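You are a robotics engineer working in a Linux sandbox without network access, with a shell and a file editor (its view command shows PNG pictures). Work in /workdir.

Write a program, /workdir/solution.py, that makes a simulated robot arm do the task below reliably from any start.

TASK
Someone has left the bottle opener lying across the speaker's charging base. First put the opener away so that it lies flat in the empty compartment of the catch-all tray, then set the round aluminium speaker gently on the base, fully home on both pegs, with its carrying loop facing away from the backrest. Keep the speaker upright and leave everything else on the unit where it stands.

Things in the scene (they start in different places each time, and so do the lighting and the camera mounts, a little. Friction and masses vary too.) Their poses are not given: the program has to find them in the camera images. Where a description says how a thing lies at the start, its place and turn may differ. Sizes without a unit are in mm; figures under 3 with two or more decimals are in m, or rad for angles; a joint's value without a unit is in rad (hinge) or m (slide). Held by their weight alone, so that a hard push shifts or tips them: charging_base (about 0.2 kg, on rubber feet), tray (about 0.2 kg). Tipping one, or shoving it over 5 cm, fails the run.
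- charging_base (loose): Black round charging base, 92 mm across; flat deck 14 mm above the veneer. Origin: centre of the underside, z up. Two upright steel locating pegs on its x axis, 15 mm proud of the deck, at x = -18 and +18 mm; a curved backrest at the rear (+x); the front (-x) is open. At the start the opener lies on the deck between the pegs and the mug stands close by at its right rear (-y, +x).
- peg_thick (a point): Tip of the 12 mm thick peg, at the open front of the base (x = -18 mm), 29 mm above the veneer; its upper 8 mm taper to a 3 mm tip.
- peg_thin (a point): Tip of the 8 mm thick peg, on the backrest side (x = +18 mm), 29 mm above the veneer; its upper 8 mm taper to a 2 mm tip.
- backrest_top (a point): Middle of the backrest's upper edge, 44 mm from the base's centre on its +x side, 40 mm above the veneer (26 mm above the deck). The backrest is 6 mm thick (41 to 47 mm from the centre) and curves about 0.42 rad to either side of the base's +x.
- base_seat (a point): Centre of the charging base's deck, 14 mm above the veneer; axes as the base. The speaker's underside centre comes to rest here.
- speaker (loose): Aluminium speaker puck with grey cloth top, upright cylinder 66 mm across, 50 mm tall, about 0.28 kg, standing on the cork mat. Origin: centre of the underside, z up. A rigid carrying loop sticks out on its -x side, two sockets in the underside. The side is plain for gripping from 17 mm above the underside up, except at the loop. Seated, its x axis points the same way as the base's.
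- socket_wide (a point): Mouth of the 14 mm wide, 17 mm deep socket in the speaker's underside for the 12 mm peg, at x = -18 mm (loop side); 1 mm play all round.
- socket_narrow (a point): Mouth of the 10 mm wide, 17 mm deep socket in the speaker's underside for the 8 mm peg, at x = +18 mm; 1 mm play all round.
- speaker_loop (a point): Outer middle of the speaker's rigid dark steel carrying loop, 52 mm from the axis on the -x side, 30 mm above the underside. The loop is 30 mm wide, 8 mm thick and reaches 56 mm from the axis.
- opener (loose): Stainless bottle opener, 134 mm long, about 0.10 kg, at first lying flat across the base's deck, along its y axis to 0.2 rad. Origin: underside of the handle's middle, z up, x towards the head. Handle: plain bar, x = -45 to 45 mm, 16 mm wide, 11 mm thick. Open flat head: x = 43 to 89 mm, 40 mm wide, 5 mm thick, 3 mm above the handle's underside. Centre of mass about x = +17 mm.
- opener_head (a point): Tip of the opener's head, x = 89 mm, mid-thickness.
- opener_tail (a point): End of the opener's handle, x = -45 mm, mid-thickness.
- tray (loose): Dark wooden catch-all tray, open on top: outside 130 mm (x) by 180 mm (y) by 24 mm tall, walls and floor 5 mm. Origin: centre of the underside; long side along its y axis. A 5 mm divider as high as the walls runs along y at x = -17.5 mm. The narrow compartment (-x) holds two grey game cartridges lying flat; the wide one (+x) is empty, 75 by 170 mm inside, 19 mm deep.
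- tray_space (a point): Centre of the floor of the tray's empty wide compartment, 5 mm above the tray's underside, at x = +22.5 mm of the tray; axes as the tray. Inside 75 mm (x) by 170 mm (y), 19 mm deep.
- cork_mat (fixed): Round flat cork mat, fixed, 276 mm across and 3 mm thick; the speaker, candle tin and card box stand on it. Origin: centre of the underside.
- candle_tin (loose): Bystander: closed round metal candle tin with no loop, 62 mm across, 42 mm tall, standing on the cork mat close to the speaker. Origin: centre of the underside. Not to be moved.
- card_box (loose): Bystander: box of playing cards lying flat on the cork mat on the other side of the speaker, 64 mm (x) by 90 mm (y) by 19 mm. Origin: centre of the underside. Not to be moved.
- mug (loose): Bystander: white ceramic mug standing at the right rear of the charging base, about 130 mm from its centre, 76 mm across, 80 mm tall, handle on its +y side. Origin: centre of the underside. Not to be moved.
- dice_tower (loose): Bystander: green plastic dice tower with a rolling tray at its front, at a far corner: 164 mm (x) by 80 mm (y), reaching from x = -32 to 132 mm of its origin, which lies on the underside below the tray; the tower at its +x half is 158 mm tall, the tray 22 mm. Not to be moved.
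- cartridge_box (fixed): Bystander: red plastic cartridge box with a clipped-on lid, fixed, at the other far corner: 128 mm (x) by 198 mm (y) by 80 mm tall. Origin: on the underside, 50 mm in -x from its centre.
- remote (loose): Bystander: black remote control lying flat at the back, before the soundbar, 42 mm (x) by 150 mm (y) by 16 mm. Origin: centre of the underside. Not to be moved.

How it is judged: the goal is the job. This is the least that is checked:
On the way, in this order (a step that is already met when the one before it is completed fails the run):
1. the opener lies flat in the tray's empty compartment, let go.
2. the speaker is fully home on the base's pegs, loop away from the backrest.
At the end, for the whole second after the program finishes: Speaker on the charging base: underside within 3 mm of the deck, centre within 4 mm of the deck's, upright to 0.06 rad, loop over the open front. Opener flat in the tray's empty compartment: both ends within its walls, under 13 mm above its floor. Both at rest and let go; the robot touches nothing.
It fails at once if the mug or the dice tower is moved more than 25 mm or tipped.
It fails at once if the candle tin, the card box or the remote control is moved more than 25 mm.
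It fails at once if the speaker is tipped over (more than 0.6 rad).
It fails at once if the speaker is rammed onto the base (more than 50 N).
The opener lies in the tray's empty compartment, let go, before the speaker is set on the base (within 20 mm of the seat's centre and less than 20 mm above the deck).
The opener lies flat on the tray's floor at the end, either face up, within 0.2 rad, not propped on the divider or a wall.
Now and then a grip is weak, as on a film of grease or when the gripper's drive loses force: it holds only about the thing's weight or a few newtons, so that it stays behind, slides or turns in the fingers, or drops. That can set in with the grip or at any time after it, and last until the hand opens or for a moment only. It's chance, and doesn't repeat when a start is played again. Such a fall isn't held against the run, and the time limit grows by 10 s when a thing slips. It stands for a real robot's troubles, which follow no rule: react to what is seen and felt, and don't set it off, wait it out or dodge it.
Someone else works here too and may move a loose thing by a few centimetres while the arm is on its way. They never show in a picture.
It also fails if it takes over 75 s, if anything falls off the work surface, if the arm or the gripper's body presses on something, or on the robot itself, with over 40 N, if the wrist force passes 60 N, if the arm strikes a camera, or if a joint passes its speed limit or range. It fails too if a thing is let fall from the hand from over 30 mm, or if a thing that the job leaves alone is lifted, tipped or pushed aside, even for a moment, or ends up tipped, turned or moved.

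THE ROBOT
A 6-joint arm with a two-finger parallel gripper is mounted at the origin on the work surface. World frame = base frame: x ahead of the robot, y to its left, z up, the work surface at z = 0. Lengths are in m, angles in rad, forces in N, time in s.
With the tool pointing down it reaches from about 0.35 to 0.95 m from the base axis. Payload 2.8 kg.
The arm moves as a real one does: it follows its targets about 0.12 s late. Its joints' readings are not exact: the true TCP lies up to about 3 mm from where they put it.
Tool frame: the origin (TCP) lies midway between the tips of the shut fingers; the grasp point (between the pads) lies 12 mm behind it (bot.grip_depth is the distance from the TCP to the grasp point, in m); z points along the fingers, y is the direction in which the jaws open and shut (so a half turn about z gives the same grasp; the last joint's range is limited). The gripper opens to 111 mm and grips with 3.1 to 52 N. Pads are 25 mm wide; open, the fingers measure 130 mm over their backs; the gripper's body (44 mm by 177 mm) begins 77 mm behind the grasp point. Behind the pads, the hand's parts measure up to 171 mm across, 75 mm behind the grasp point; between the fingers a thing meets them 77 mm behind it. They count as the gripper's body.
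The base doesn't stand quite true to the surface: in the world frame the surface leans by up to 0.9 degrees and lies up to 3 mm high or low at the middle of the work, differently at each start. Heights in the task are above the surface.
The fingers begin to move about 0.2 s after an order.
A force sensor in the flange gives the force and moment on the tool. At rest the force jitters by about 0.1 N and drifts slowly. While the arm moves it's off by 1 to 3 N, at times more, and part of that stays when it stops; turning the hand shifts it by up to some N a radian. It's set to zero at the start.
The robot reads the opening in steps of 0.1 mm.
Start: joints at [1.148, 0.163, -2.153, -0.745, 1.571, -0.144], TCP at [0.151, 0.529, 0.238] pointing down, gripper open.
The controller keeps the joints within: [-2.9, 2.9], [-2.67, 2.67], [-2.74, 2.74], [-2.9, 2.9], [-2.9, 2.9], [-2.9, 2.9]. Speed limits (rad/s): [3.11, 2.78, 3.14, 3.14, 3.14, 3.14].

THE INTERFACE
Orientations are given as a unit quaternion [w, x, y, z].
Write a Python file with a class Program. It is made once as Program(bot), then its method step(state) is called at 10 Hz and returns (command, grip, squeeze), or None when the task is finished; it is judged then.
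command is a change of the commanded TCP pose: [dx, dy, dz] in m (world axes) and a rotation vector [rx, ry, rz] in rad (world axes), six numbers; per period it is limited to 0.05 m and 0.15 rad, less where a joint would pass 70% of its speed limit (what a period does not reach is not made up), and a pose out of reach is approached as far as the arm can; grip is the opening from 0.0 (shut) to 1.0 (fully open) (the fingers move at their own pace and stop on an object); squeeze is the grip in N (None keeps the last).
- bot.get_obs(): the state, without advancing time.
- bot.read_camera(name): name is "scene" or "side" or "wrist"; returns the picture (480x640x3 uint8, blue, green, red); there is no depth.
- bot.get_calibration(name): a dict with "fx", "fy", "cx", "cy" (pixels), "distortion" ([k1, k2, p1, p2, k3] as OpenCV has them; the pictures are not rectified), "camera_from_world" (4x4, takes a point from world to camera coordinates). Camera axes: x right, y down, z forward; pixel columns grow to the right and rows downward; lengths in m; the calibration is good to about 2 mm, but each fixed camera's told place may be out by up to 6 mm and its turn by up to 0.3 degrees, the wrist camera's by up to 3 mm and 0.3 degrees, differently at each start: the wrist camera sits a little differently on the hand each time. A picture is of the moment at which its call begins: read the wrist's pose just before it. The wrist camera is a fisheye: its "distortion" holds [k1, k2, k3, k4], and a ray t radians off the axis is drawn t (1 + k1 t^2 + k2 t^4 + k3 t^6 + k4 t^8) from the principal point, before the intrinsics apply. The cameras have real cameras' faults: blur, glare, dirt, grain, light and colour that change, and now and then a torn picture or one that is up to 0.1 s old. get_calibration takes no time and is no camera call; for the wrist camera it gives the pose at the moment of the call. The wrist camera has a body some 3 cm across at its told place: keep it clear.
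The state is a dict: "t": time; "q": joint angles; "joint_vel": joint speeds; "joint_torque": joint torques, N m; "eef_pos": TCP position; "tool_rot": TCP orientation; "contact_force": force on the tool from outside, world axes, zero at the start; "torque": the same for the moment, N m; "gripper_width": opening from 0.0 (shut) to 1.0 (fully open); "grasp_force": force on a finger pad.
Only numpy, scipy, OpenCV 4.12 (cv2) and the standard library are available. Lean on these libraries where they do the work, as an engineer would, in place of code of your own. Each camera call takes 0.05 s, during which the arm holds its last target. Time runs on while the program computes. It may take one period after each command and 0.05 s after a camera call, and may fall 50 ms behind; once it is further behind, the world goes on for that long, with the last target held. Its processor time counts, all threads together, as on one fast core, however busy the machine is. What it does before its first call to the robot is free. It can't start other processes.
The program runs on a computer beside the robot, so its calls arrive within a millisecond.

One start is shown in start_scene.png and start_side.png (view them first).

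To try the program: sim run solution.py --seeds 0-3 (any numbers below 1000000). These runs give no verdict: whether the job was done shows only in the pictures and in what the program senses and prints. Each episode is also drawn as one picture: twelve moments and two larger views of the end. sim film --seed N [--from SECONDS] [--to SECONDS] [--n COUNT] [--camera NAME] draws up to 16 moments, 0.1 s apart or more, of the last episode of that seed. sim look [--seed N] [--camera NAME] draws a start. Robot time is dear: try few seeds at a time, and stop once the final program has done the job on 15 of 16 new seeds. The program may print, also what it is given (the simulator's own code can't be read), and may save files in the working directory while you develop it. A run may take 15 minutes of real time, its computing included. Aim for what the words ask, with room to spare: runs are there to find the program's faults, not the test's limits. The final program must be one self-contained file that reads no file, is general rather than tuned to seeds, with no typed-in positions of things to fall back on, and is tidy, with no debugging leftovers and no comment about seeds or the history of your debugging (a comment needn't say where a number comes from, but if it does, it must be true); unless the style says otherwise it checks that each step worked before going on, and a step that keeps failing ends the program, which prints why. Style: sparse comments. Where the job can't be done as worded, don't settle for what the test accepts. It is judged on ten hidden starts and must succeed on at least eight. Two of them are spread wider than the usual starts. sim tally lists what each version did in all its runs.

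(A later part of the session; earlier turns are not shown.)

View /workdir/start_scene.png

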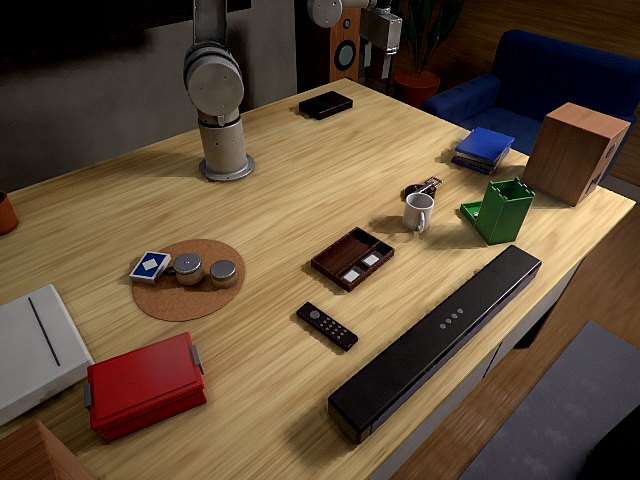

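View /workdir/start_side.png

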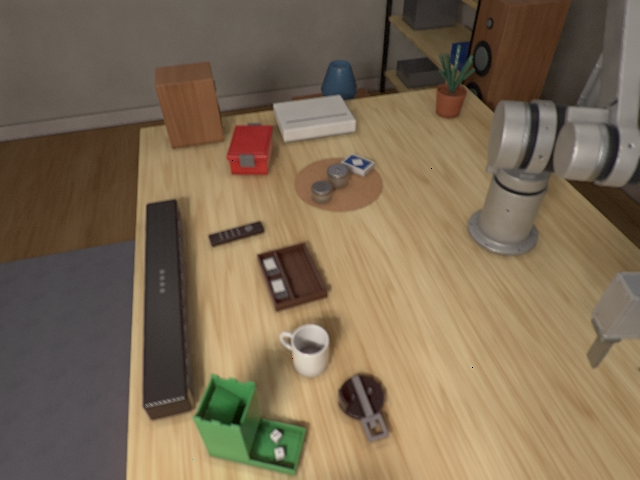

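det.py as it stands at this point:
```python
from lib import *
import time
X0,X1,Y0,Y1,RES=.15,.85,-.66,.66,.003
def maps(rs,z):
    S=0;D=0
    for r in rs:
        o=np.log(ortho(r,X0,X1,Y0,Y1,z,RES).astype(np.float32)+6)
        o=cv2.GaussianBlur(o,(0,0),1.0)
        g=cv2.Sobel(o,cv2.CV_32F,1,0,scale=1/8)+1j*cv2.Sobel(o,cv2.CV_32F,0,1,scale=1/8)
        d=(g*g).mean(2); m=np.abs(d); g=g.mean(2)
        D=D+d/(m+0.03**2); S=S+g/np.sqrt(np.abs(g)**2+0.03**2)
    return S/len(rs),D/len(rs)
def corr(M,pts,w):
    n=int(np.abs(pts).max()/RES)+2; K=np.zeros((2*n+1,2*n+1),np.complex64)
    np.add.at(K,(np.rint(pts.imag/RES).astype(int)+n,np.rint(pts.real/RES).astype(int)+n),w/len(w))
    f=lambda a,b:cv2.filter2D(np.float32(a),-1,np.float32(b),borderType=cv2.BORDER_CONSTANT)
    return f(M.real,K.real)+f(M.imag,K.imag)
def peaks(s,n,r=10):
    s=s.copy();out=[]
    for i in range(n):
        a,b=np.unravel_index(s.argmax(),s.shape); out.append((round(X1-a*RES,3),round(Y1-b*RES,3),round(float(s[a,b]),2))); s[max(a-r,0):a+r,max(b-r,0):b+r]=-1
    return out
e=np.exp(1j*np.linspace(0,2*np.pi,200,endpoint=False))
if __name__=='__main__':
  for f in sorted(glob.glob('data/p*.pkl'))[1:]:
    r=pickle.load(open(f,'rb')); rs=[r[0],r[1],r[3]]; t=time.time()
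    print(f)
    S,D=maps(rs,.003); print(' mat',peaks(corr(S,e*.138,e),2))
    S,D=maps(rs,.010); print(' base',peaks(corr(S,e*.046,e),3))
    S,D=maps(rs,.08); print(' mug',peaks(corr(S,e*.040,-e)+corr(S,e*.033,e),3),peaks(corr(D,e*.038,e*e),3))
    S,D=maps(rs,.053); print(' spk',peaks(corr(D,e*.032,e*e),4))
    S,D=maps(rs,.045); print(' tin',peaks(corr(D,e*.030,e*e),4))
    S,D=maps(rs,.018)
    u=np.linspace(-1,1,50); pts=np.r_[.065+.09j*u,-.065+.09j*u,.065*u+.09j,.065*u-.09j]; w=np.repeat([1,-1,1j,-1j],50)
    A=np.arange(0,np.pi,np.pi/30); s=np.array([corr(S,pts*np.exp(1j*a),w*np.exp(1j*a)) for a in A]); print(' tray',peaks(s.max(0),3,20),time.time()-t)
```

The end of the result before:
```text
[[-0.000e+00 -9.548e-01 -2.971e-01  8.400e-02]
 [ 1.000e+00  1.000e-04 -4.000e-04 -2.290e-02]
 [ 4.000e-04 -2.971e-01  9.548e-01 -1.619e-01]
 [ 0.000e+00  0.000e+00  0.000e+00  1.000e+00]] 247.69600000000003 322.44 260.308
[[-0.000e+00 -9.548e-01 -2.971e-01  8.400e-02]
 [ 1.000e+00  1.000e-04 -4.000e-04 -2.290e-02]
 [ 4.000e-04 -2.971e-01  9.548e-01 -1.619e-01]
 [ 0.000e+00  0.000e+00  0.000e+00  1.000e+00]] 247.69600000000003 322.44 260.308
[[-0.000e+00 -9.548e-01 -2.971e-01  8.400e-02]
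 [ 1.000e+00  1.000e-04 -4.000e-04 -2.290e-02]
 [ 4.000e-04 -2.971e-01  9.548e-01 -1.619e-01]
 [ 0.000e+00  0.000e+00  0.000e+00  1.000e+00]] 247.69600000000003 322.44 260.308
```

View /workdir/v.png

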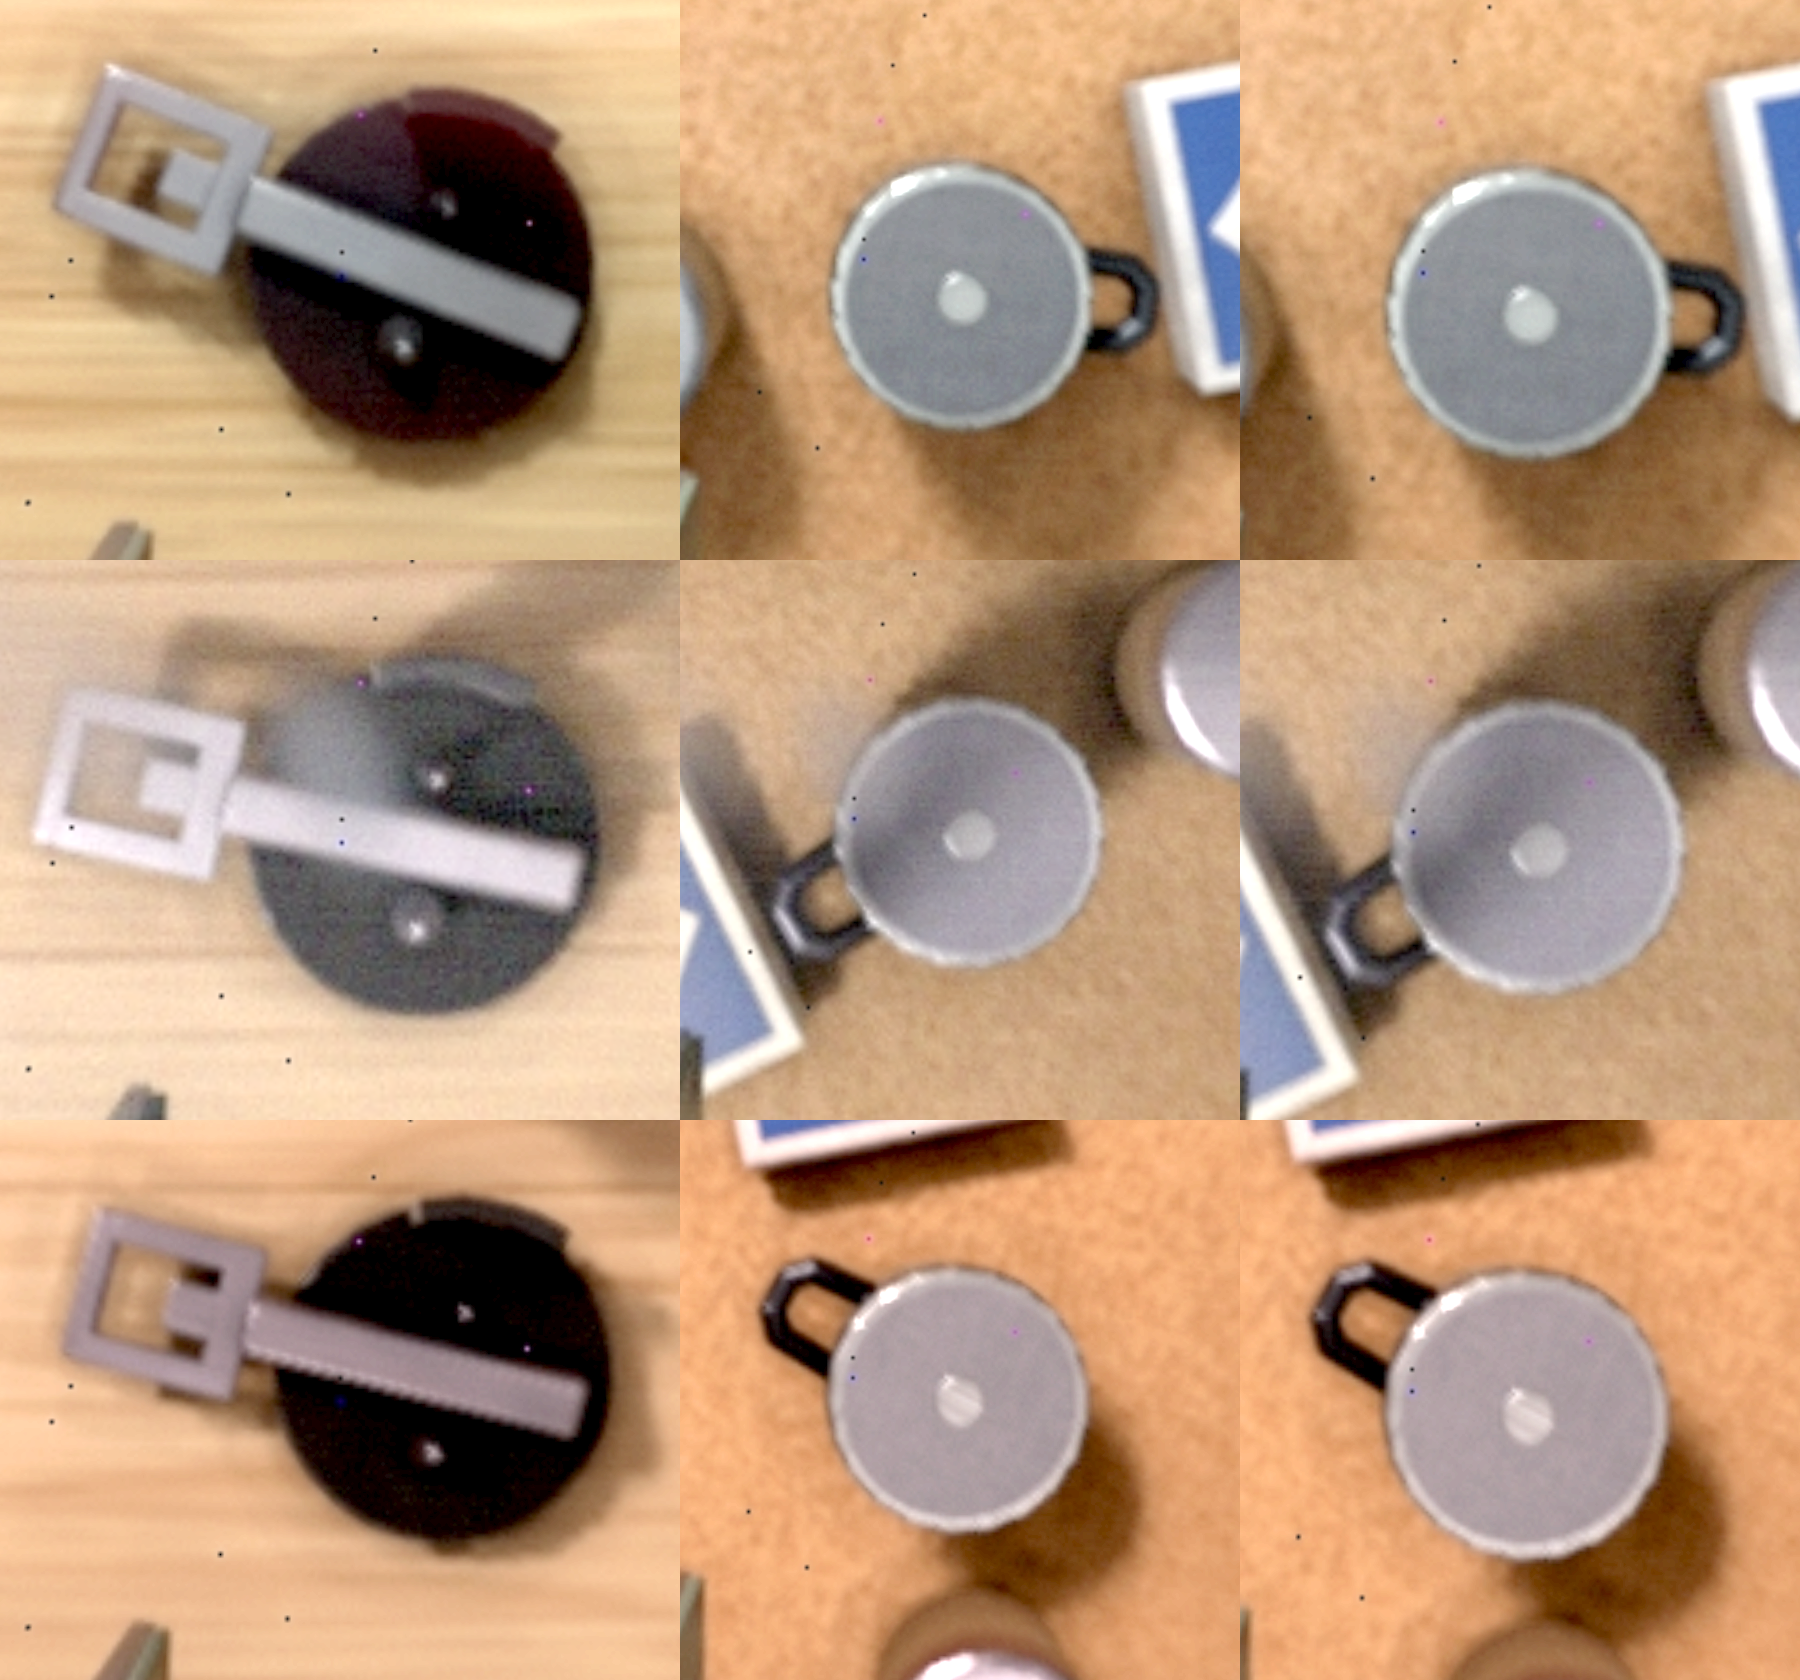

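```bash
cd /workdir; cat > vision.py <<'E'
"""Put the bottle opener in the tray, then seat the speaker on its charging base.

Things are found by matching their outlines to the pictures: a coarse search in a
top-down view, then a least-squares fit. The speaker and the base are measured with
the same wrist camera, so that the error of its mount cancels when they are mated.
"""
import cv2
import numpy as np
from scipy.ndimage import uniform_filter1d
from scipy.spatial.transform import Rotation

cv2.setNumThreads(1)
MM = 1e-3
PI = np.pi


# ---------------------------------------------------------------- geometry

def wrap(angle):
    return (angle + PI) % (2 * PI) - PI


def pose(x, y, z, yaw=0.0):
    c, s = np.cos(yaw), np.sin(yaw)
    return np.array([[c, -s, 0, x], [s, c, 0, y], [0, 0, 1, z], [0, 0, 0, 1.0]])


def yaw_of(T):
    return np.arctan2(T[1, 0], T[0, 0])


def tilt_of(T):
    return np.arccos(np.clip(T[2, 2], -1, 1))


def apply(T, points):
    return np.asarray(points) @ T[:3, :3].T + T[:3, 3]


def gap(A, B):
    return np.linalg.norm(A[:2, 3] - B[:2, 3])


def tool_pose(state):
    T = np.eye(4)
    T[:3, :3] = Rotation.from_quat(state["tool_rot"], scalar_first=True).as_matrix()
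    T[:3, 3] = state["eef_pos"]
    return T


# ---------------------------------------------------------------- outlines
# An edge sample is (x, y, normal x, normal y, top z, foot z, sign), given in mm. Where
# its wall faces the camera the edge shows at the foot. The sign tells whether the
# normal's side is the brighter (+1), the darker (-1) or either (0).

def arc(radius, top, sign, count, foot=None, span=(-PI, PI), x=0.0):
    a = span[0] + (np.arange(count) + 0.5) / count * (span[1] - span[0])
    rest = np.tile([top, top if foot is None else foot, sign], (count, 1))
    return np.c_[x + radius * np.cos(a), radius * np.sin(a), np.cos(a), np.sin(a), rest]


def chain(corners, top, sign, spacing, foot=None):
    """Samples along a polyline, with the normals to its right."""
    rows = []
    for p, q in zip(np.array(corners[:-1], float), np.array(corners[1:], float)):
        length = np.linalg.norm(q - p)
        count = max(1, round(length / spacing))
        tx, ty = (q - p) / length
        rows += [[*(p + (q - p) * (i + 0.5) / count), ty, -tx, top, top if foot is None else foot, sign]
                 for i in range(count)]
    return np.array(rows)


def mirrored(rows):
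    return np.vstack([rows, rows * [1, -1, 1, -1, 1, 1, 1]])


class Shape:
    def __init__(self, *parts, cover=None):
        rows = np.vstack(parts)
        self.xy, self.normal = rows[:, :2] * MM, rows[:, 2:4]
        self.top, self.foot, self.sign = rows[:, 4] * MM, rows[:, 5] * MM, rows[:, 6]
        self.size = np.linalg.norm(self.xy, axis=1).max()
        self.cover = cover  # radius and height of a round body that hides lower edges

    def seen_from(self, eye):
        """The edge points, and which of them show, for an eye in the shape's frame."""
        facing = np.sum((eye[:2] - self.xy) * self.normal, axis=1) > 0
        points = np.c_[self.xy, np.where(facing, self.foot, self.top)]
        shown = np.ones(len(points), bool)
        if self.cover:
            radius, height = self.cover
            rise = (height - points[:, 2:]) / (eye[2] - points[:, 2:])
            crossing = np.linalg.norm(self.xy + rise * (eye[:2] - self.xy), axis=1)
            shown = (points[:, 2] >= height) | (crossing > radius + 2 * MM)
        return points, shown


SPEAKER_TOP_EDGES = (arc(32.7, 50, 0, 32), arc(29.5, 50, 1, 32), arc(6, 50, -1, 16))
SPEAKER_TOP = Shape(*SPEAKER_TOP_EDGES)
SPEAKER = Shape(*SPEAKER_TOP_EDGES,
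                mirrored(chain([(-33, 15), (-47.5, 15), (-56, 6.5), (-56, 0)], 30, 1, 2.5)),
                mirrored(chain([(-48, 0), (-48, 3.3), (-44.3, 7), (-35, 7)], 30, 1, 2.5)),
                cover=(33 * MM, 50 * MM))
BASE_DISC = Shape(arc(46, 14, 1, 48))
BASE = Shape(arc(46, 14, 1, 56, foot=0, span=(0.55, 2 * PI - 0.55)),
             arc(47, 40, 1, 14, span=(-0.4, 0.4)), arc(41, 40, 0, 8, span=(-0.4, 0.4)),
             mirrored(chain([(42.7, 19.1), (38.4, 17.1)], 40, 1, 1.0)),
             arc(2, 27, -1, 8, x=-18), arc(1.7, 27, -1, 8, x=18))
OPENER = Shape(mirrored(chain([(-45, 0), (-45, -8), (41, -8)], 10, 0, 4)),
               mirrored(chain([(43, -10), (43, -20), (89, -20), (89, 0)], 7, 0, 4)),
               mirrored(chain([(83, 0), (83, -13), (55, -13)], 7, 0, 4)))
TRAY = Shape(mirrored(chain([(-65, 0), (-65, -90), (65, -90), (65, 0)], 24, 1, 8, foot=0)))
MAT = Shape(arc(138, 3, 1, 90))
TIN = Shape(arc(30, 42, 0, 32))
MUG = Shape(arc(38, 80, 0, 32), arc(34, 80, 0, 32))


# ---------------------------------------------------------------- pictures

class View:
    """A picture with its camera model. `boxes` (tool frame) block the wrist camera's sight."""

    def __init__(self, image, calibration, tool=None, boxes=()):
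        self.calibration, self.tool, self.boxes = calibration, tool, boxes
        self.from_world = np.array(calibration["camera_from_world"])
        self.eye = np.linalg.inv(self.from_world)[:3, 3]
        median = cv2.medianBlur(image, 3)
        image = np.where(cv2.absdiff(image, median) > 25, median, image)
        self.image = cv2.GaussianBlur(image.astype(np.float32), (0, 0), 0.7)
        self.black = 3 + 0.15 * float(self.image[100:340:4, 160:480:4].mean())

    def project(self, points):
        c, k = self.calibration, [float(v) for v in self.calibration["distortion"]]
        x, y, z = np.moveaxis(apply(self.from_world.astype(points.dtype), points), -1, 0)
        r = np.hypot(x, y) + 1e-9
        if self.tool is not None:
            t = np.arctan2(r, z)
            t2 = t * t
            scale = t * (1 + t2 * (k[0] + t2 * (k[1] + t2 * (k[2] + t2 * k[3])))) / r
        else:
            t2 = np.minimum((r / z) ** 2, 1.0)
            scale = (1 + t2 * (k[0] + t2 * (k[1] + t2 * k[4]))) / z
        return np.stack([c["fx"] * scale * x + c["cx"], c["fy"] * scale * y + c["cy"]], -1)

    def sample(self, pixels):
        return cv2.remap(self.image, pixels.astype(np.float32), None, cv2.INTER_LINEAR,
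                         borderMode=cv2.BORDER_REPLICATE)

    def colours(self, points):
        return self.sample(self.project(points))

    def sees(self, points):
        free = np.ones(len(points), bool)
        if self.boxes:
            to_tool = np.linalg.inv(self.tool)
            eye = apply(to_tool, self.eye)
            rays = apply(to_tool, points) - eye + 1e-9
            for low, high in self.boxes:
                a, b = (np.array(low) - eye) / rays, (np.array(high) - eye) / rays
                free &= np.minimum(a, b).max(1) > np.minimum(np.maximum(a, b).min(1), 1)
        return free


def plane(centre, half, z, step):
    xs, ys = (c + np.arange(-n, n + 1, dtype=np.float32) * step for c, n in zip(np.float32(centre), half))
    x, y = np.meshgrid(xs, ys, indexing="ij")
    return np.stack([x, y, np.full_like(x, z)], -1).astype(np.float32)


def edge_maps(view, grid):
    """Strength and direction of the edges in a top-down view, signed and unsigned."""
    image = cv2.GaussianBlur(cv2.log(view.colours(grid) + view.black), (0, 0), 0.8)
    gx = cv2.Sobel(image, cv2.CV_32F, 0, 1, scale=1 / 8)
    gy = cv2.Sobel(image, cv2.CV_32F, 1, 0, scale=1 / 8)
    gx, gy, cos2, sin2 = (cv2.transform(m, np.full((1, 3), 1 / 3))
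                          for m in (gx, gy, gx * gx - gy * gy, 2 * gx * gy))
    norm, norm2 = np.sqrt(gx * gx + gy * gy + 0.03 ** 2), np.hypot(cos2, sin2) + 0.025 ** 2
    return np.array([gx / norm, gy / norm, cos2 / norm2, sin2 / norm2])


def search(shape, views, centre, reach, z, yaws=(0.0,), step=1.5 * MM, count=1):
    """The best level poses of a shape within `reach` of `centre`, as (pose, score)."""
    half = np.ceil(np.broadcast_to(reach, 2) / step).astype(int)
    rim, size = int(shape.size / step) + 2, 2 * half + 1
    heights = np.round((3 * shape.top + shape.foot) / 4 / (4 * MM)).astype(int)
    if np.ptp(heights) <= 1:
        heights[:] = heights.min()
    layers = {h: sum(edge_maps(v, plane(centre, half + rim, z + 4 * MM * h, step)) for v in views) / len(views)
              for h in set(heights)}
    responses = {}

    def response(h, signed, direction):
        if (h, signed, direction) not in responses:
            a = direction * PI / 12 * (1 if signed else 2)
            u, v = layers[h][:2] if signed else layers[h][2:]
            along = u * np.float32(np.cos(a)) + v * np.float32(np.sin(a))
            responses[h, signed, direction] = along * np.abs(along) if signed else np.maximum(along, 0)
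        return responses[h, signed, direction]

    best, best_yaw = np.full(size, -np.inf, np.float32), np.zeros(size)
    normals = np.arctan2(shape.normal[:, 1], shape.normal[:, 0]) + PI * (shape.sign < 0)
    for yaw in yaws:
        cells = np.rint(shape.xy @ pose(0, 0, 0, yaw)[:2, :2].T / step).astype(int) + rim
        directions = np.rint((normals + yaw) * 12 / PI).astype(int) % np.where(shape.sign, 24, 12)
        total = np.zeros(size, np.float32)
        for (i, j), h, sign, d in zip(cells.tolist(), heights.tolist(), shape.sign.tolist(), directions.tolist()):
            total += response(h, sign != 0, d)[i:i + size[0], j:j + size[1]]
        best_yaw[total > best] = yaw
        best = np.maximum(best, total)
    found, apart = [], int(0.025 / step)
    for _ in range(count):
        i, j = np.unravel_index(best.argmax(), best.shape)
        xy = np.asarray(centre) + (np.array([i, j]) - half) * step
        found.append((pose(*xy, z, best_yaw[i, j]), best[i, j] / len(shape.xy)))
        best[max(i - apart, 0):i + apart, max(j - apart, 0):j + apart] = -np.inf
    return found


def nudged(T, delta):
    """T shifted in world axes and turned about its own."""
    out = T.copy()
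    out[:3, :3] = T[:3, :3] @ Rotation.from_rotvec(delta[3:6]).as_matrix()
    out[:3, 3] += delta[:3]
    return out


def match_edges(shape, view, T, window):
    """For each edge sample: d(pixel offset)/d(pose), offset to the picture's edge, its strength."""
    points, shown = shape.seen_from(apply(np.linalg.inv(T), view.eye))
    shown &= view.sees(apply(T, points))
    points, sign = points[shown], shape.sign[shown]
    if not len(points):
        return np.zeros((0, 7)), np.zeros(0), np.zeros(0)
    pixels = view.project(apply(T, points))
    outward = np.c_[shape.normal[shown], np.zeros(len(points))] * 1e-4
    along = view.project(apply(T, points + np.cross([0, 0, 1], outward))) - pixels
    normal = along[:, ::-1] * [1, -1] / np.linalg.norm(along, axis=1, keepdims=True)
    normal *= np.sign(np.sum((view.project(apply(T, points + outward)) - pixels) * normal, 1, keepdims=True))
    moved = view.project(np.array([apply(nudged(T, d), points) for d in np.eye(6) * 1e-4]))
    jacobian = np.c_[np.sum((moved - pixels) * normal, -1).T / 1e-4, sign]

    offsets = np.arange(-window - 1, window + 1.25, 0.5)
    profile = view.sample(pixels[:, None] + offsets[:, None] * normal[:, None])
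    slope = (profile[:, 2:] - profile[:, :-2]) / (profile.mean(1, keepdims=True) + view.black)
    slope = np.where(sign[:, None] == 0, np.sqrt((slope ** 2).mean(2)), slope.mean(2) * sign[:, None])
    before, here, after = slope[:, :-2], slope[:, 1:-1], slope[:, 2:]
    peaks = np.where((here >= before) & (here > after), np.maximum(here, 0), 0)
    strength = peaks ** 2 / (peaks ** 2 + 0.03 ** 2)
    offsets = offsets[2:-2]
    pick = np.arange(len(points)), np.argmax(np.sqrt(peaks) * np.exp(-(offsets / window) ** 2), 1)
    fraction = (before - after)[pick] / np.minimum(2 * (before - 2 * here + after)[pick], -1e-6)
    return jacobian, offsets[pick[1]] + 0.5 * np.clip(fraction, -1, 1), strength[pick]


def fit(shape, views, start, dz=4 * MM, tilt=(1e-4, 1e-4), turn=0.3, windows=(4, 3, 2, 2, 2)):
    """Refine a pose, given how far its height, tilt and turn may be off; returns (pose, score)."""
    sigma = np.array([0.02, 0.02, dz, *tilt, turn, 0.4])  # the last: pixels by which blur shifts edges
    delta = np.zeros(7)
    for window in windows:
        matches = [match_edges(shape, v, nudged(start, delta), window) for v in views]
        jacobian, offset, strength = (np.concatenate(m) for m in zip(*matches))
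        if len(offset) < 12:
            return start, 0.0
        residual = offset - jacobian[:, 6] * delta[6]
        change = np.zeros(7)
        for _ in range(4):
            weight = strength / (1 + ((residual - jacobian @ change) / (0.25 * window)) ** 2) / 0.6 ** 2
            change = np.linalg.solve(jacobian.T * weight @ jacobian + np.diag(sigma ** -2),
                                     jacobian.T @ (weight * residual) - delta / sigma ** 2)
        delta += change
    return nudged(start, delta), float(np.mean(strength * np.exp(-(residual - jacobian @ change) ** 2)))


def turns(step, middle=0.0, reach=PI):
    return middle + np.arange(-reach, reach, step)


def cartridge_contrast(views, tray):
    """How much paler the tray's -x side is than its +x side."""
    strip = plane((0.04, 0), (2, 16), 12 * MM, 4 * MM)
    pale = [[np.percentile(v.colours(apply(tray, strip * [side, 1, 1]))[..., 0], 75) + v.black
             for side in (-1, 1)] for v in views]
    return float(np.mean([np.log(a / b) for a, b in pale]))


def tall_things(views, centre, reach):
    """Discs (x, y, radius, height) that cover the green tower and the red box."""
    discs = []
    for channel, ratio, z, height in ((1, 1.0, 0.09, 0.16), (2, 1.9, 0.05, 0.085)):
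        grid = plane(centre, np.array(reach) // 0.015, z, 0.015)
        votes = 0
        for view in views:
            colours = view.colours(grid)
            votes = votes + (colours[..., channel] > ratio * np.delete(colours, channel, -1).max(-1))
        discs += [(x, y, 0.025, height) for x, y, _ in grid[votes == len(views)]]
    return discs


def survey(views):
    """Rough poses of everything on the unit."""
    centre, reach, step = (0.55, 0.0), (0.3, 0.56), 3 * MM
    found = {"base": search(BASE_DISC, views, centre, reach, -4 * MM, step=step)[0][0]}
    found["base"][2, 3] = 0
    mat = search(MAT, views, centre, reach, 0, step=4 * MM)[0][0][:2, 3]
    found["speaker"] = search(SPEAKER, views, mat, 0.11, 3 * MM, turns(0.2), 2 * MM)[0][0]
    found["tin"] = next(T for T, _ in search(TIN, views, mat, 0.15, 3 * MM, step=step, count=6)
                        if gap(T, found["speaker"]) > 0.055)
    found["mug"] = next(T for T, _ in search(MUG, views, found["base"][:2, 3], 0.18, 0, step=step, count=12)
                        if 0.08 < gap(T, found["base"]) < 0.19)
    found["opener"] = search(OPENER, views, found["base"][:2, 3], 0.04, 14 * MM, turns(0.1), 2 * MM)[0][0]
    trays = [(T @ pose(0, 0, 0, flip), score) for flip in (0, PI)
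             for T, score in search(TRAY, views, centre, reach, 0, turns(0.1, reach=PI / 2), 4 * MM, 5)[:]] if False else \
        [(T @ pose(0, 0, 0, flip), score)
         for T, score in search(TRAY, views, centre, reach, 0, turns(0.1, reach=PI / 2), 4 * MM, 5)
         for flip in (0, PI)]
    found["tray"] = max(trays, key=lambda t: t[1] + 0.5 * min(cartridge_contrast(views, t[0]), 0.6))[0]
    return found, tall_things(views, (0.65, 0.0), (0.3, 0.65))
E
python3 - <<'E'
s=open('/workdir/vision.py').read()
a=s.index("    trays = [(T"); b=s.index("        [(T @ pose(0, 0, 0, flip), score)\n")
s=s[:a]+"""    trays = [(T @ pose(0, 0, 0, flip), score)
             for T, score in search(TRAY, views, centre, reach, 0, turns(0.1, reach=PI / 2), 4 * MM, 5)
             for flip in (0, PI)]
"""+s[s.index('    found["tray"] = max'):]
open('/workdir/vision.py','w').write(s)
E
cat > draw.py <<'E'
from vision import *
import pickle,glob,time
np.set_printoptions(suppress=True,precision=1,linewidth=200)
def V(r): return View(r[3],r[2],tool_pose(r[1]) if r[0]=='wrist' else None)
def f(T): return '(%.1f %.1f %.1f | %.1f t%.1f)'%(*(T[:3,3]*1e3),np.degrees(yaw_of(T)),np.degrees(tilt_of(T)))
def overlay(v,items,S=3,crop=None,size=440):
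    im=v.image; im=np.uint8(255*np.clip(im/np.percentile(im[100:380,160:480],99),0,1)**.7)
    im=cv2.resize(im,None,fx=S,fy=S,interpolation=cv2.INTER_CUBIC)
    for sh,T in items:
        P,ok=sh.seen_from(apply(np.linalg.inv(T),v.eye)); W=apply(T,P); ok&=v.sees(W)
        uv=(v.project(W)+.5)*S-.5
        for p in uv[ok]: cv2.circle(im,tuple(int(x) for x in np.rint(p*8)),8,(0,255,0),-1,cv2.LINE_AA,3)
    if crop:
        c=(uv.max(0)+uv.min(0))/2; h=int(max(np.ptp(uv,axis=0).max()*.6,60)); im=cv2.resize(cv2.getRectSubPix(im,(2*h,2*h),(float(c[0]),float(c[1]))),(size,size),interpolation=cv2.INTER_AREA)
    return im
def sheet(ims,n):
    while len(ims)%n: ims.append(ims[0]*0)
    return np.vstack([np.hstack(ims[i:i+n]) for i in range(0,len(ims),n)])
SH=dict(base=BASE_DISC,speaker=SPEAKER,tin=TIN,mug=MUG,opener=OPENER,tray=TRAY)
def survey_pic(vs,F,tall):
    im=overlay(vs[2],[(SH[k],T) for k,T in F.items()]+[(Shape(arc(20,5,0,12,x=22)),F['tray'])],S=1)
    for d in tall: cv2.circle(im,tuple(int(x) for x in vs[2].project(np.array([d[0],d[1],d[3]]))),1,(255,0,255) if d[3]>.1 else (255,255,0),-1)
    return im[40:380]
E
cat > t1.py <<'E'
from draw import *
ims=[]
for fn in sorted(glob.glob('data/p*.pkl'))[1:]:
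    r=pickle.load(open(fn,'rb')); t=time.process_time(); vs=[V(r[i]) for i in (0,1,3)]
    F,tall=survey(vs); print(time.process_time()-t,{k:f(T) for k,T in F.items()})
    ims.append(survey_pic(vs,F,tall))
cv2.imwrite('v.png',sheet(ims,3))
ims=[]
for fn in sorted(glob.glob('data/c*.pkl')):
    r=pickle.load(open(fn,'rb')); vs=[V(r[i]) for i in (0,1,3)]; F,_=survey(vs)
    for k,sh,i0 in [('tray',TRAY,4),('base',BASE,7),('opener',OPENER,7),('speaker',SPEAKER,10)]:
        W=[V(r[i0+i]) for i in range(3)]
        for v in W:
            t=time.process_time()
            T,s=search(sh,[v],F[k][:2,3],.05,F[k][2,3],turns(.08))[0]; t1=time.process_time()
            T2,s2=fit(sh,[v],T); print(k,f(T),'%.2f'%s,f(T2),'%.2f'%s2,'%.3f %.3f'%(t1-t,time.process_time()-t1))
        T3,s=fit(sh,W,T2); print('   all',f(T3),s)
        ims.append(overlay(W[1],[(sh,T3)],crop=1))
cv2.imwrite('v2.png',sheet(ims,4))
E
python3 t1.py
```

View /workdir/v.png

View /workdir/v2.png

```text
0.782491705 {'base': '(475.0 42.0 0.0 | 0.0 t0.0)', 'speaker': '(390.0 -406.0 3.0 | 60.6 t0.0)', 'tin': '(410.0 -348.0 3.0 | 0.0 t0.0)', 'mug': '(541.0 -69.0 0.0 | 0.0 t0.0)', 'opener': '(469.0 48.0 14.0 | 89.3 t0.0)', 'tray': '(342.0 348.0 0.0 | 7.4 t0.0)'}
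1.3864047629999998 {'base': '(571.0 -24.0 0.0 | 0.0 t0.0)', 'speaker': '(400.0 -440.0 3.0 | 49.2 t0.0)', 'tin': '(358.0 -287.0 3.0 | 0.0 t0.0)', 'mug': '(586.0 -153.0 0.0 | 0.0 t0.0)', 'opener': '(573.0 -18.0 14.0 | 66.4 t0.0)', 'tray': '(478.0 348.0 0.0 | -78.5 t0.0)'}
1.0639429059999994 {'base': '(544.0 -69.0 0.0 | 0.0 t0.0)', 'speaker': '(446.0 -250.0 3.0 | 95.0 t0.0)', 'tin': '(521.0 -303.0 3.0 | 0.0 t0.0)', 'mug': '(640.0 -159.0 0.0 | 0.0 t0.0)', 'opener': '(542.0 -69.0 14.0 | 112.2 t0.0)', 'tray': '(442.0 232.0 0.0 | -32.7 t0.0)'}
0.2581169259999996 {'base': '(514.0 -294.0 0.0 | 0.0 t0.0)', 'speaker': '(482.0 14.0 3.0 | 117.9 t0.0)', 'tin': '(397.0 86.0 3.0 | 0.0 t0.0)', 'mug': '(547.0 -429.0 0.0 | 0.0 t0.0)', 'opener': '(506.0 -288.0 14.0 | 83.6 t0.0)', 'tray': '(434.0 272.0 0.0 | 95.7 t0.0)'}
0.9247639130000014 {'base': '(508.0 -351.0 0.0 | 0.0 t0.0)', 'speaker': '(558.0 28.0 3.0 | -8.1 t0.0)', 'tin': '(525.0 73.0 3.0 | 0.0 t0.0)', 'mug': '(523.0 -489.0 0.0 | 0.0 t0.0)', 'opener': '(516.0 -345.0 14.0 | 72.1 t0.0)', 'tray': '(526.0 312.0 0.0 | -115.3 t0.0)'}
0.26396133799999966 {'base': '(511.0 -327.0 0.0 | 0.0 t0.0)', 'speaker': '(294.0 322.0 3.0 | -31.0 t0.0)', 'tin': '(489.0 352.0 3.0 | 0.0 t0.0)', 'mug': '(544.0 -450.0 0.0 | 0.0 t0.0)', 'opener': '(513.0 -317.0 14.0 | 77.8 t0.0)', 'tray': '(530.0 104.0 0.0 | -92.4 t0.0)'}
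0.9163149690000001 {'base': '(535.0 -228.0 0.0 | 0.0 t0.0)', 'speaker': '(388.0 402.0 3.0 | 140.9 t0.0)', 'tin': '(430.0 321.0 3.0 | 0.0 t0.0)', 'mug': '(586.0 -354.0 0.0 | 0.0 t0.0)', 'opener': '(535.0 -216.0 14.0 | 77.8 t0.0)', 'tray': '(642.0 28.0 0.0 | 124.4 t0.0)'}
0.27022894700000144 {'base': '(442.0 -207.0 0.0 | 0.0 t0.0)', 'speaker': '(588.0 46.0 3.0 | 3.3 t0.0)', 'tin': '(533.0 120.0 3.0 | 0.0 t0.0)', 'mug': '(472.0 -339.0 0.0 | 0.0 t0.0)', 'opener': '(438.0 -203.0 14.0 | 83.6 t0.0)', 'tray': '(434.0 240.0 0.0 | -78.5 t0.0)'}
tray (481.0 345.0 0.0 | 99.6 t0.0) 0.89 (477.5 347.5 -0.1 | 99.2 t0.0) 0.73 0.053 0.014
tray (479.5 346.5 0.0 | 99.6 t0.0) 0.94 (478.2 347.3 -1.1 | 99.1 t0.0) 0.73 0.053 0.011
tray (478.0 346.5 0.0 | 99.6 t0.0) 0.94 (478.4 347.3 0.1 | 99.1 t0.0) 0.73 0.053 0.010
   all (477.9 347.3 -0.6 | 99.1 t0.0) 0.7147248279739785
base (569.5 -19.5 0.0 | -19.6 t0.0) 0.78 (568.9 -20.3 -2.3 | -17.0 t0.0) 0.71 0.057 0.007
base (569.5 -21.0 0.0 | -19.6 t0.0) 0.77 (569.1 -20.4 -2.2 | -17.3 t0.0) 0.71 0.053 0.007
base (569.5 -21.0 0.0 | -19.6 t0.0) 0.75 (569.2 -20.7 -1.3 | -17.4 t0.0) 0.61 0.052 0.007
   all (569.0 -20.4 -2.0 | -17.2 t0.0) 0.6690359147153729
opener (570.0 -15.0 14.0 | 67.5 t0.0) 0.83 (571.0 -15.2 8.3 | 68.1 t0.0) 0.77 0.046 0.007
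opener (570.0 -15.0 14.0 | 67.5 t0.0) 0.84 (571.4 -14.8 10.3 | 68.4 t0.0) 0.69 0.044 0.007
opener (570.0 -15.0 14.0 | 67.5 t0.0) 0.85 (571.0 -14.8 10.8 | 68.6 t0.0) 0.70 0.043 0.007
   all (571.4 -14.8 11.2 | 68.4 t0.0) 0.6853516799714509
speaker (349.0 -470.0 3.0 | 163.8 t0.0) 0.34 (349.5 -470.7 -0.8 | 159.6 t0.0) 0.27 0.066 0.008
speaker (389.5 -470.0 3.0 | -79.2 t0.0) 0.34 (391.5 -469.4 8.2 | -79.1 t0.0) 0.23 0.074 0.009
speaker (398.5 -465.5 3.0 | -65.4 t0.0) 0.34 (400.2 -465.5 3.8 | -65.9 t0.0) 0.27 0.071 0.013
   all (400.1 -466.1 3.4 | -65.9 t0.0) 0.23267807070684793
tray (633.0 32.5 0.0 | 127.1 t0.0) 0.81 (632.2 35.8 2.5 | 126.3 t0.0) 0.51 0.035 0.008
tray (631.5 31.0 0.0 | 127.1 t0.0) 0.81 (632.2 29.8 -3.6 | 126.3 t0.0) 0.59 0.035 0.007
tray (630.0 31.0 0.0 | 127.1 t0.0) 0.74 (629.9 31.0 -5.1 | 126.5 t0.0) 0.57 0.036 0.008
   all (631.5 30.6 -2.5 | 126.9 t0.0) 0.49920413462582736
base (533.5 -223.5 0.0 | -10.4 t0.0) 0.66 (532.9 -224.7 -2.5 | -8.1 t0.0) 0.59 0.054 0.007
base (535.0 -226.5 0.0 | -5.8 t0.0) 0.57 (534.2 -224.6 1.0 | -8.0 t0.0) 0.50 0.053 0.007
base (532.0 -225.0 0.0 | -10.4 t0.0) 0.69 (532.8 -224.9 -1.7 | -9.6 t0.0) 0.57 0.054 0.008
   all (533.2 -224.7 -1.1 | -8.2 t0.0) 0.5292379896159314
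opener (535.0 -217.5 14.0 | 76.7 t0.0) 0.87 (534.8 -217.0 12.7 | 77.1 t0.0) 0.72 0.044 0.007
opener (533.5 -217.5 14.0 | 76.7 t0.0) 0.88 (534.3 -216.9 14.3 | 76.8 t0.0) 0.63 0.043 0.008
opener (533.5 -217.5 14.0 | 76.7 t0.0) 0.91 (533.2 -216.4 13.9 | 76.6 t0.0) 0.68 0.046 0.008
   all (535.3 -217.2 15.0 | 77.8 t0.0) 0.6555129705879196
speaker (389.5 397.5 3.0 | 127.1 t0.0) 0.52 (390.1 397.2 3.9 | 130.4 t0.0) 0.61 0.064 0.008
speaker (389.5 396.0 3.0 | 131.7 t0.0) 0.60 (390.2 397.1 5.5 | 131.7 t0.0) 0.62 0.066 0.007
speaker (388.0 394.5 3.0 | -60.8 t0.0) 0.52 (389.6 397.2 6.4 | -56.9 t0.0) 0.60 0.063 0.009
   all (390.2 397.4 7.2 | -57.4 t0.0) 0.5994476618610914
tray (528.5 102.5 0.0 | 85.9 t0.0) 0.89 (529.7 99.4 -1.5 | 84.6 t0.0) 0.71 0.034 0.007
tray (528.5 102.5 0.0 | 85.9 t0.0) 0.92 (529.7 102.2 -4.1 | 86.5 t0.0) 0.45 0.056 0.007
tray (528.5 101.0 0.0 | 85.9 t0.0) 0.93 (530.2 99.5 -2.8 | 84.6 t0.0) 0.75 0.045 0.006
   all (529.9 99.3 -3.6 | 84.6 t0.0) 0.7059959991992576
base (509.5 -325.5 0.0 | -15.0 t0.0) 0.82 (509.1 -326.6 -7.5 | -12.8 t0.0) 0.79 0.067 0.009
base (511.0 -325.5 0.0 | -15.0 t0.0) 0.78 (509.1 -326.8 -8.8 | -13.0 t0.0) 0.74 0.059 0.010
base (511.0 -325.5 0.0 | -15.0 t0.0) 0.77 (509.1 -326.7 -8.3 | -13.2 t0.0) 0.67 0.065 0.010
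   all (509.1 -326.8 -8.9 | -13.0 t0.0) 0.7253657764434576
opener (513.0 -318.0 14.0 | 76.7 t0.0) 0.82 (513.0 -316.7 6.5 | 75.8 t0.0) 0.64 0.041 0.008
opener (514.5 -318.0 14.0 | 76.7 t0.0) 0.83 (512.8 -316.8 5.9 | 76.2 t0.0) 0.61 0.042 0.007
opener (514.5 -319.5 14.0 | 76.7 t0.0) 0.83 (515.7 -319.8 16.4 | 76.2 t0.0) 0.56 0.041 0.007
   all (512.9 -316.8 6.5 | 75.9 t0.0) 0.6026296161624671
speaker (277.5 314.5 3.0 | -134.2 t0.0) 0.38 (274.7 311.9 -1.0 | -130.8 t0.0) 0.24 0.064 0.008
speaker (280.5 319.0 3.0 | -138.7 t0.0) 0.35 (278.6 319.5 0.7 | -138.7 t0.0) 0.21 0.057 0.007
speaker (318.0 335.5 3.0 | 44.6 t0.0) 0.39 (320.6 336.3 5.1 | 45.7 t0.0) 0.32 0.057 0.007
   all (320.9 336.5 5.6 | 43.3 t0.0) 0.20167266285699528
```

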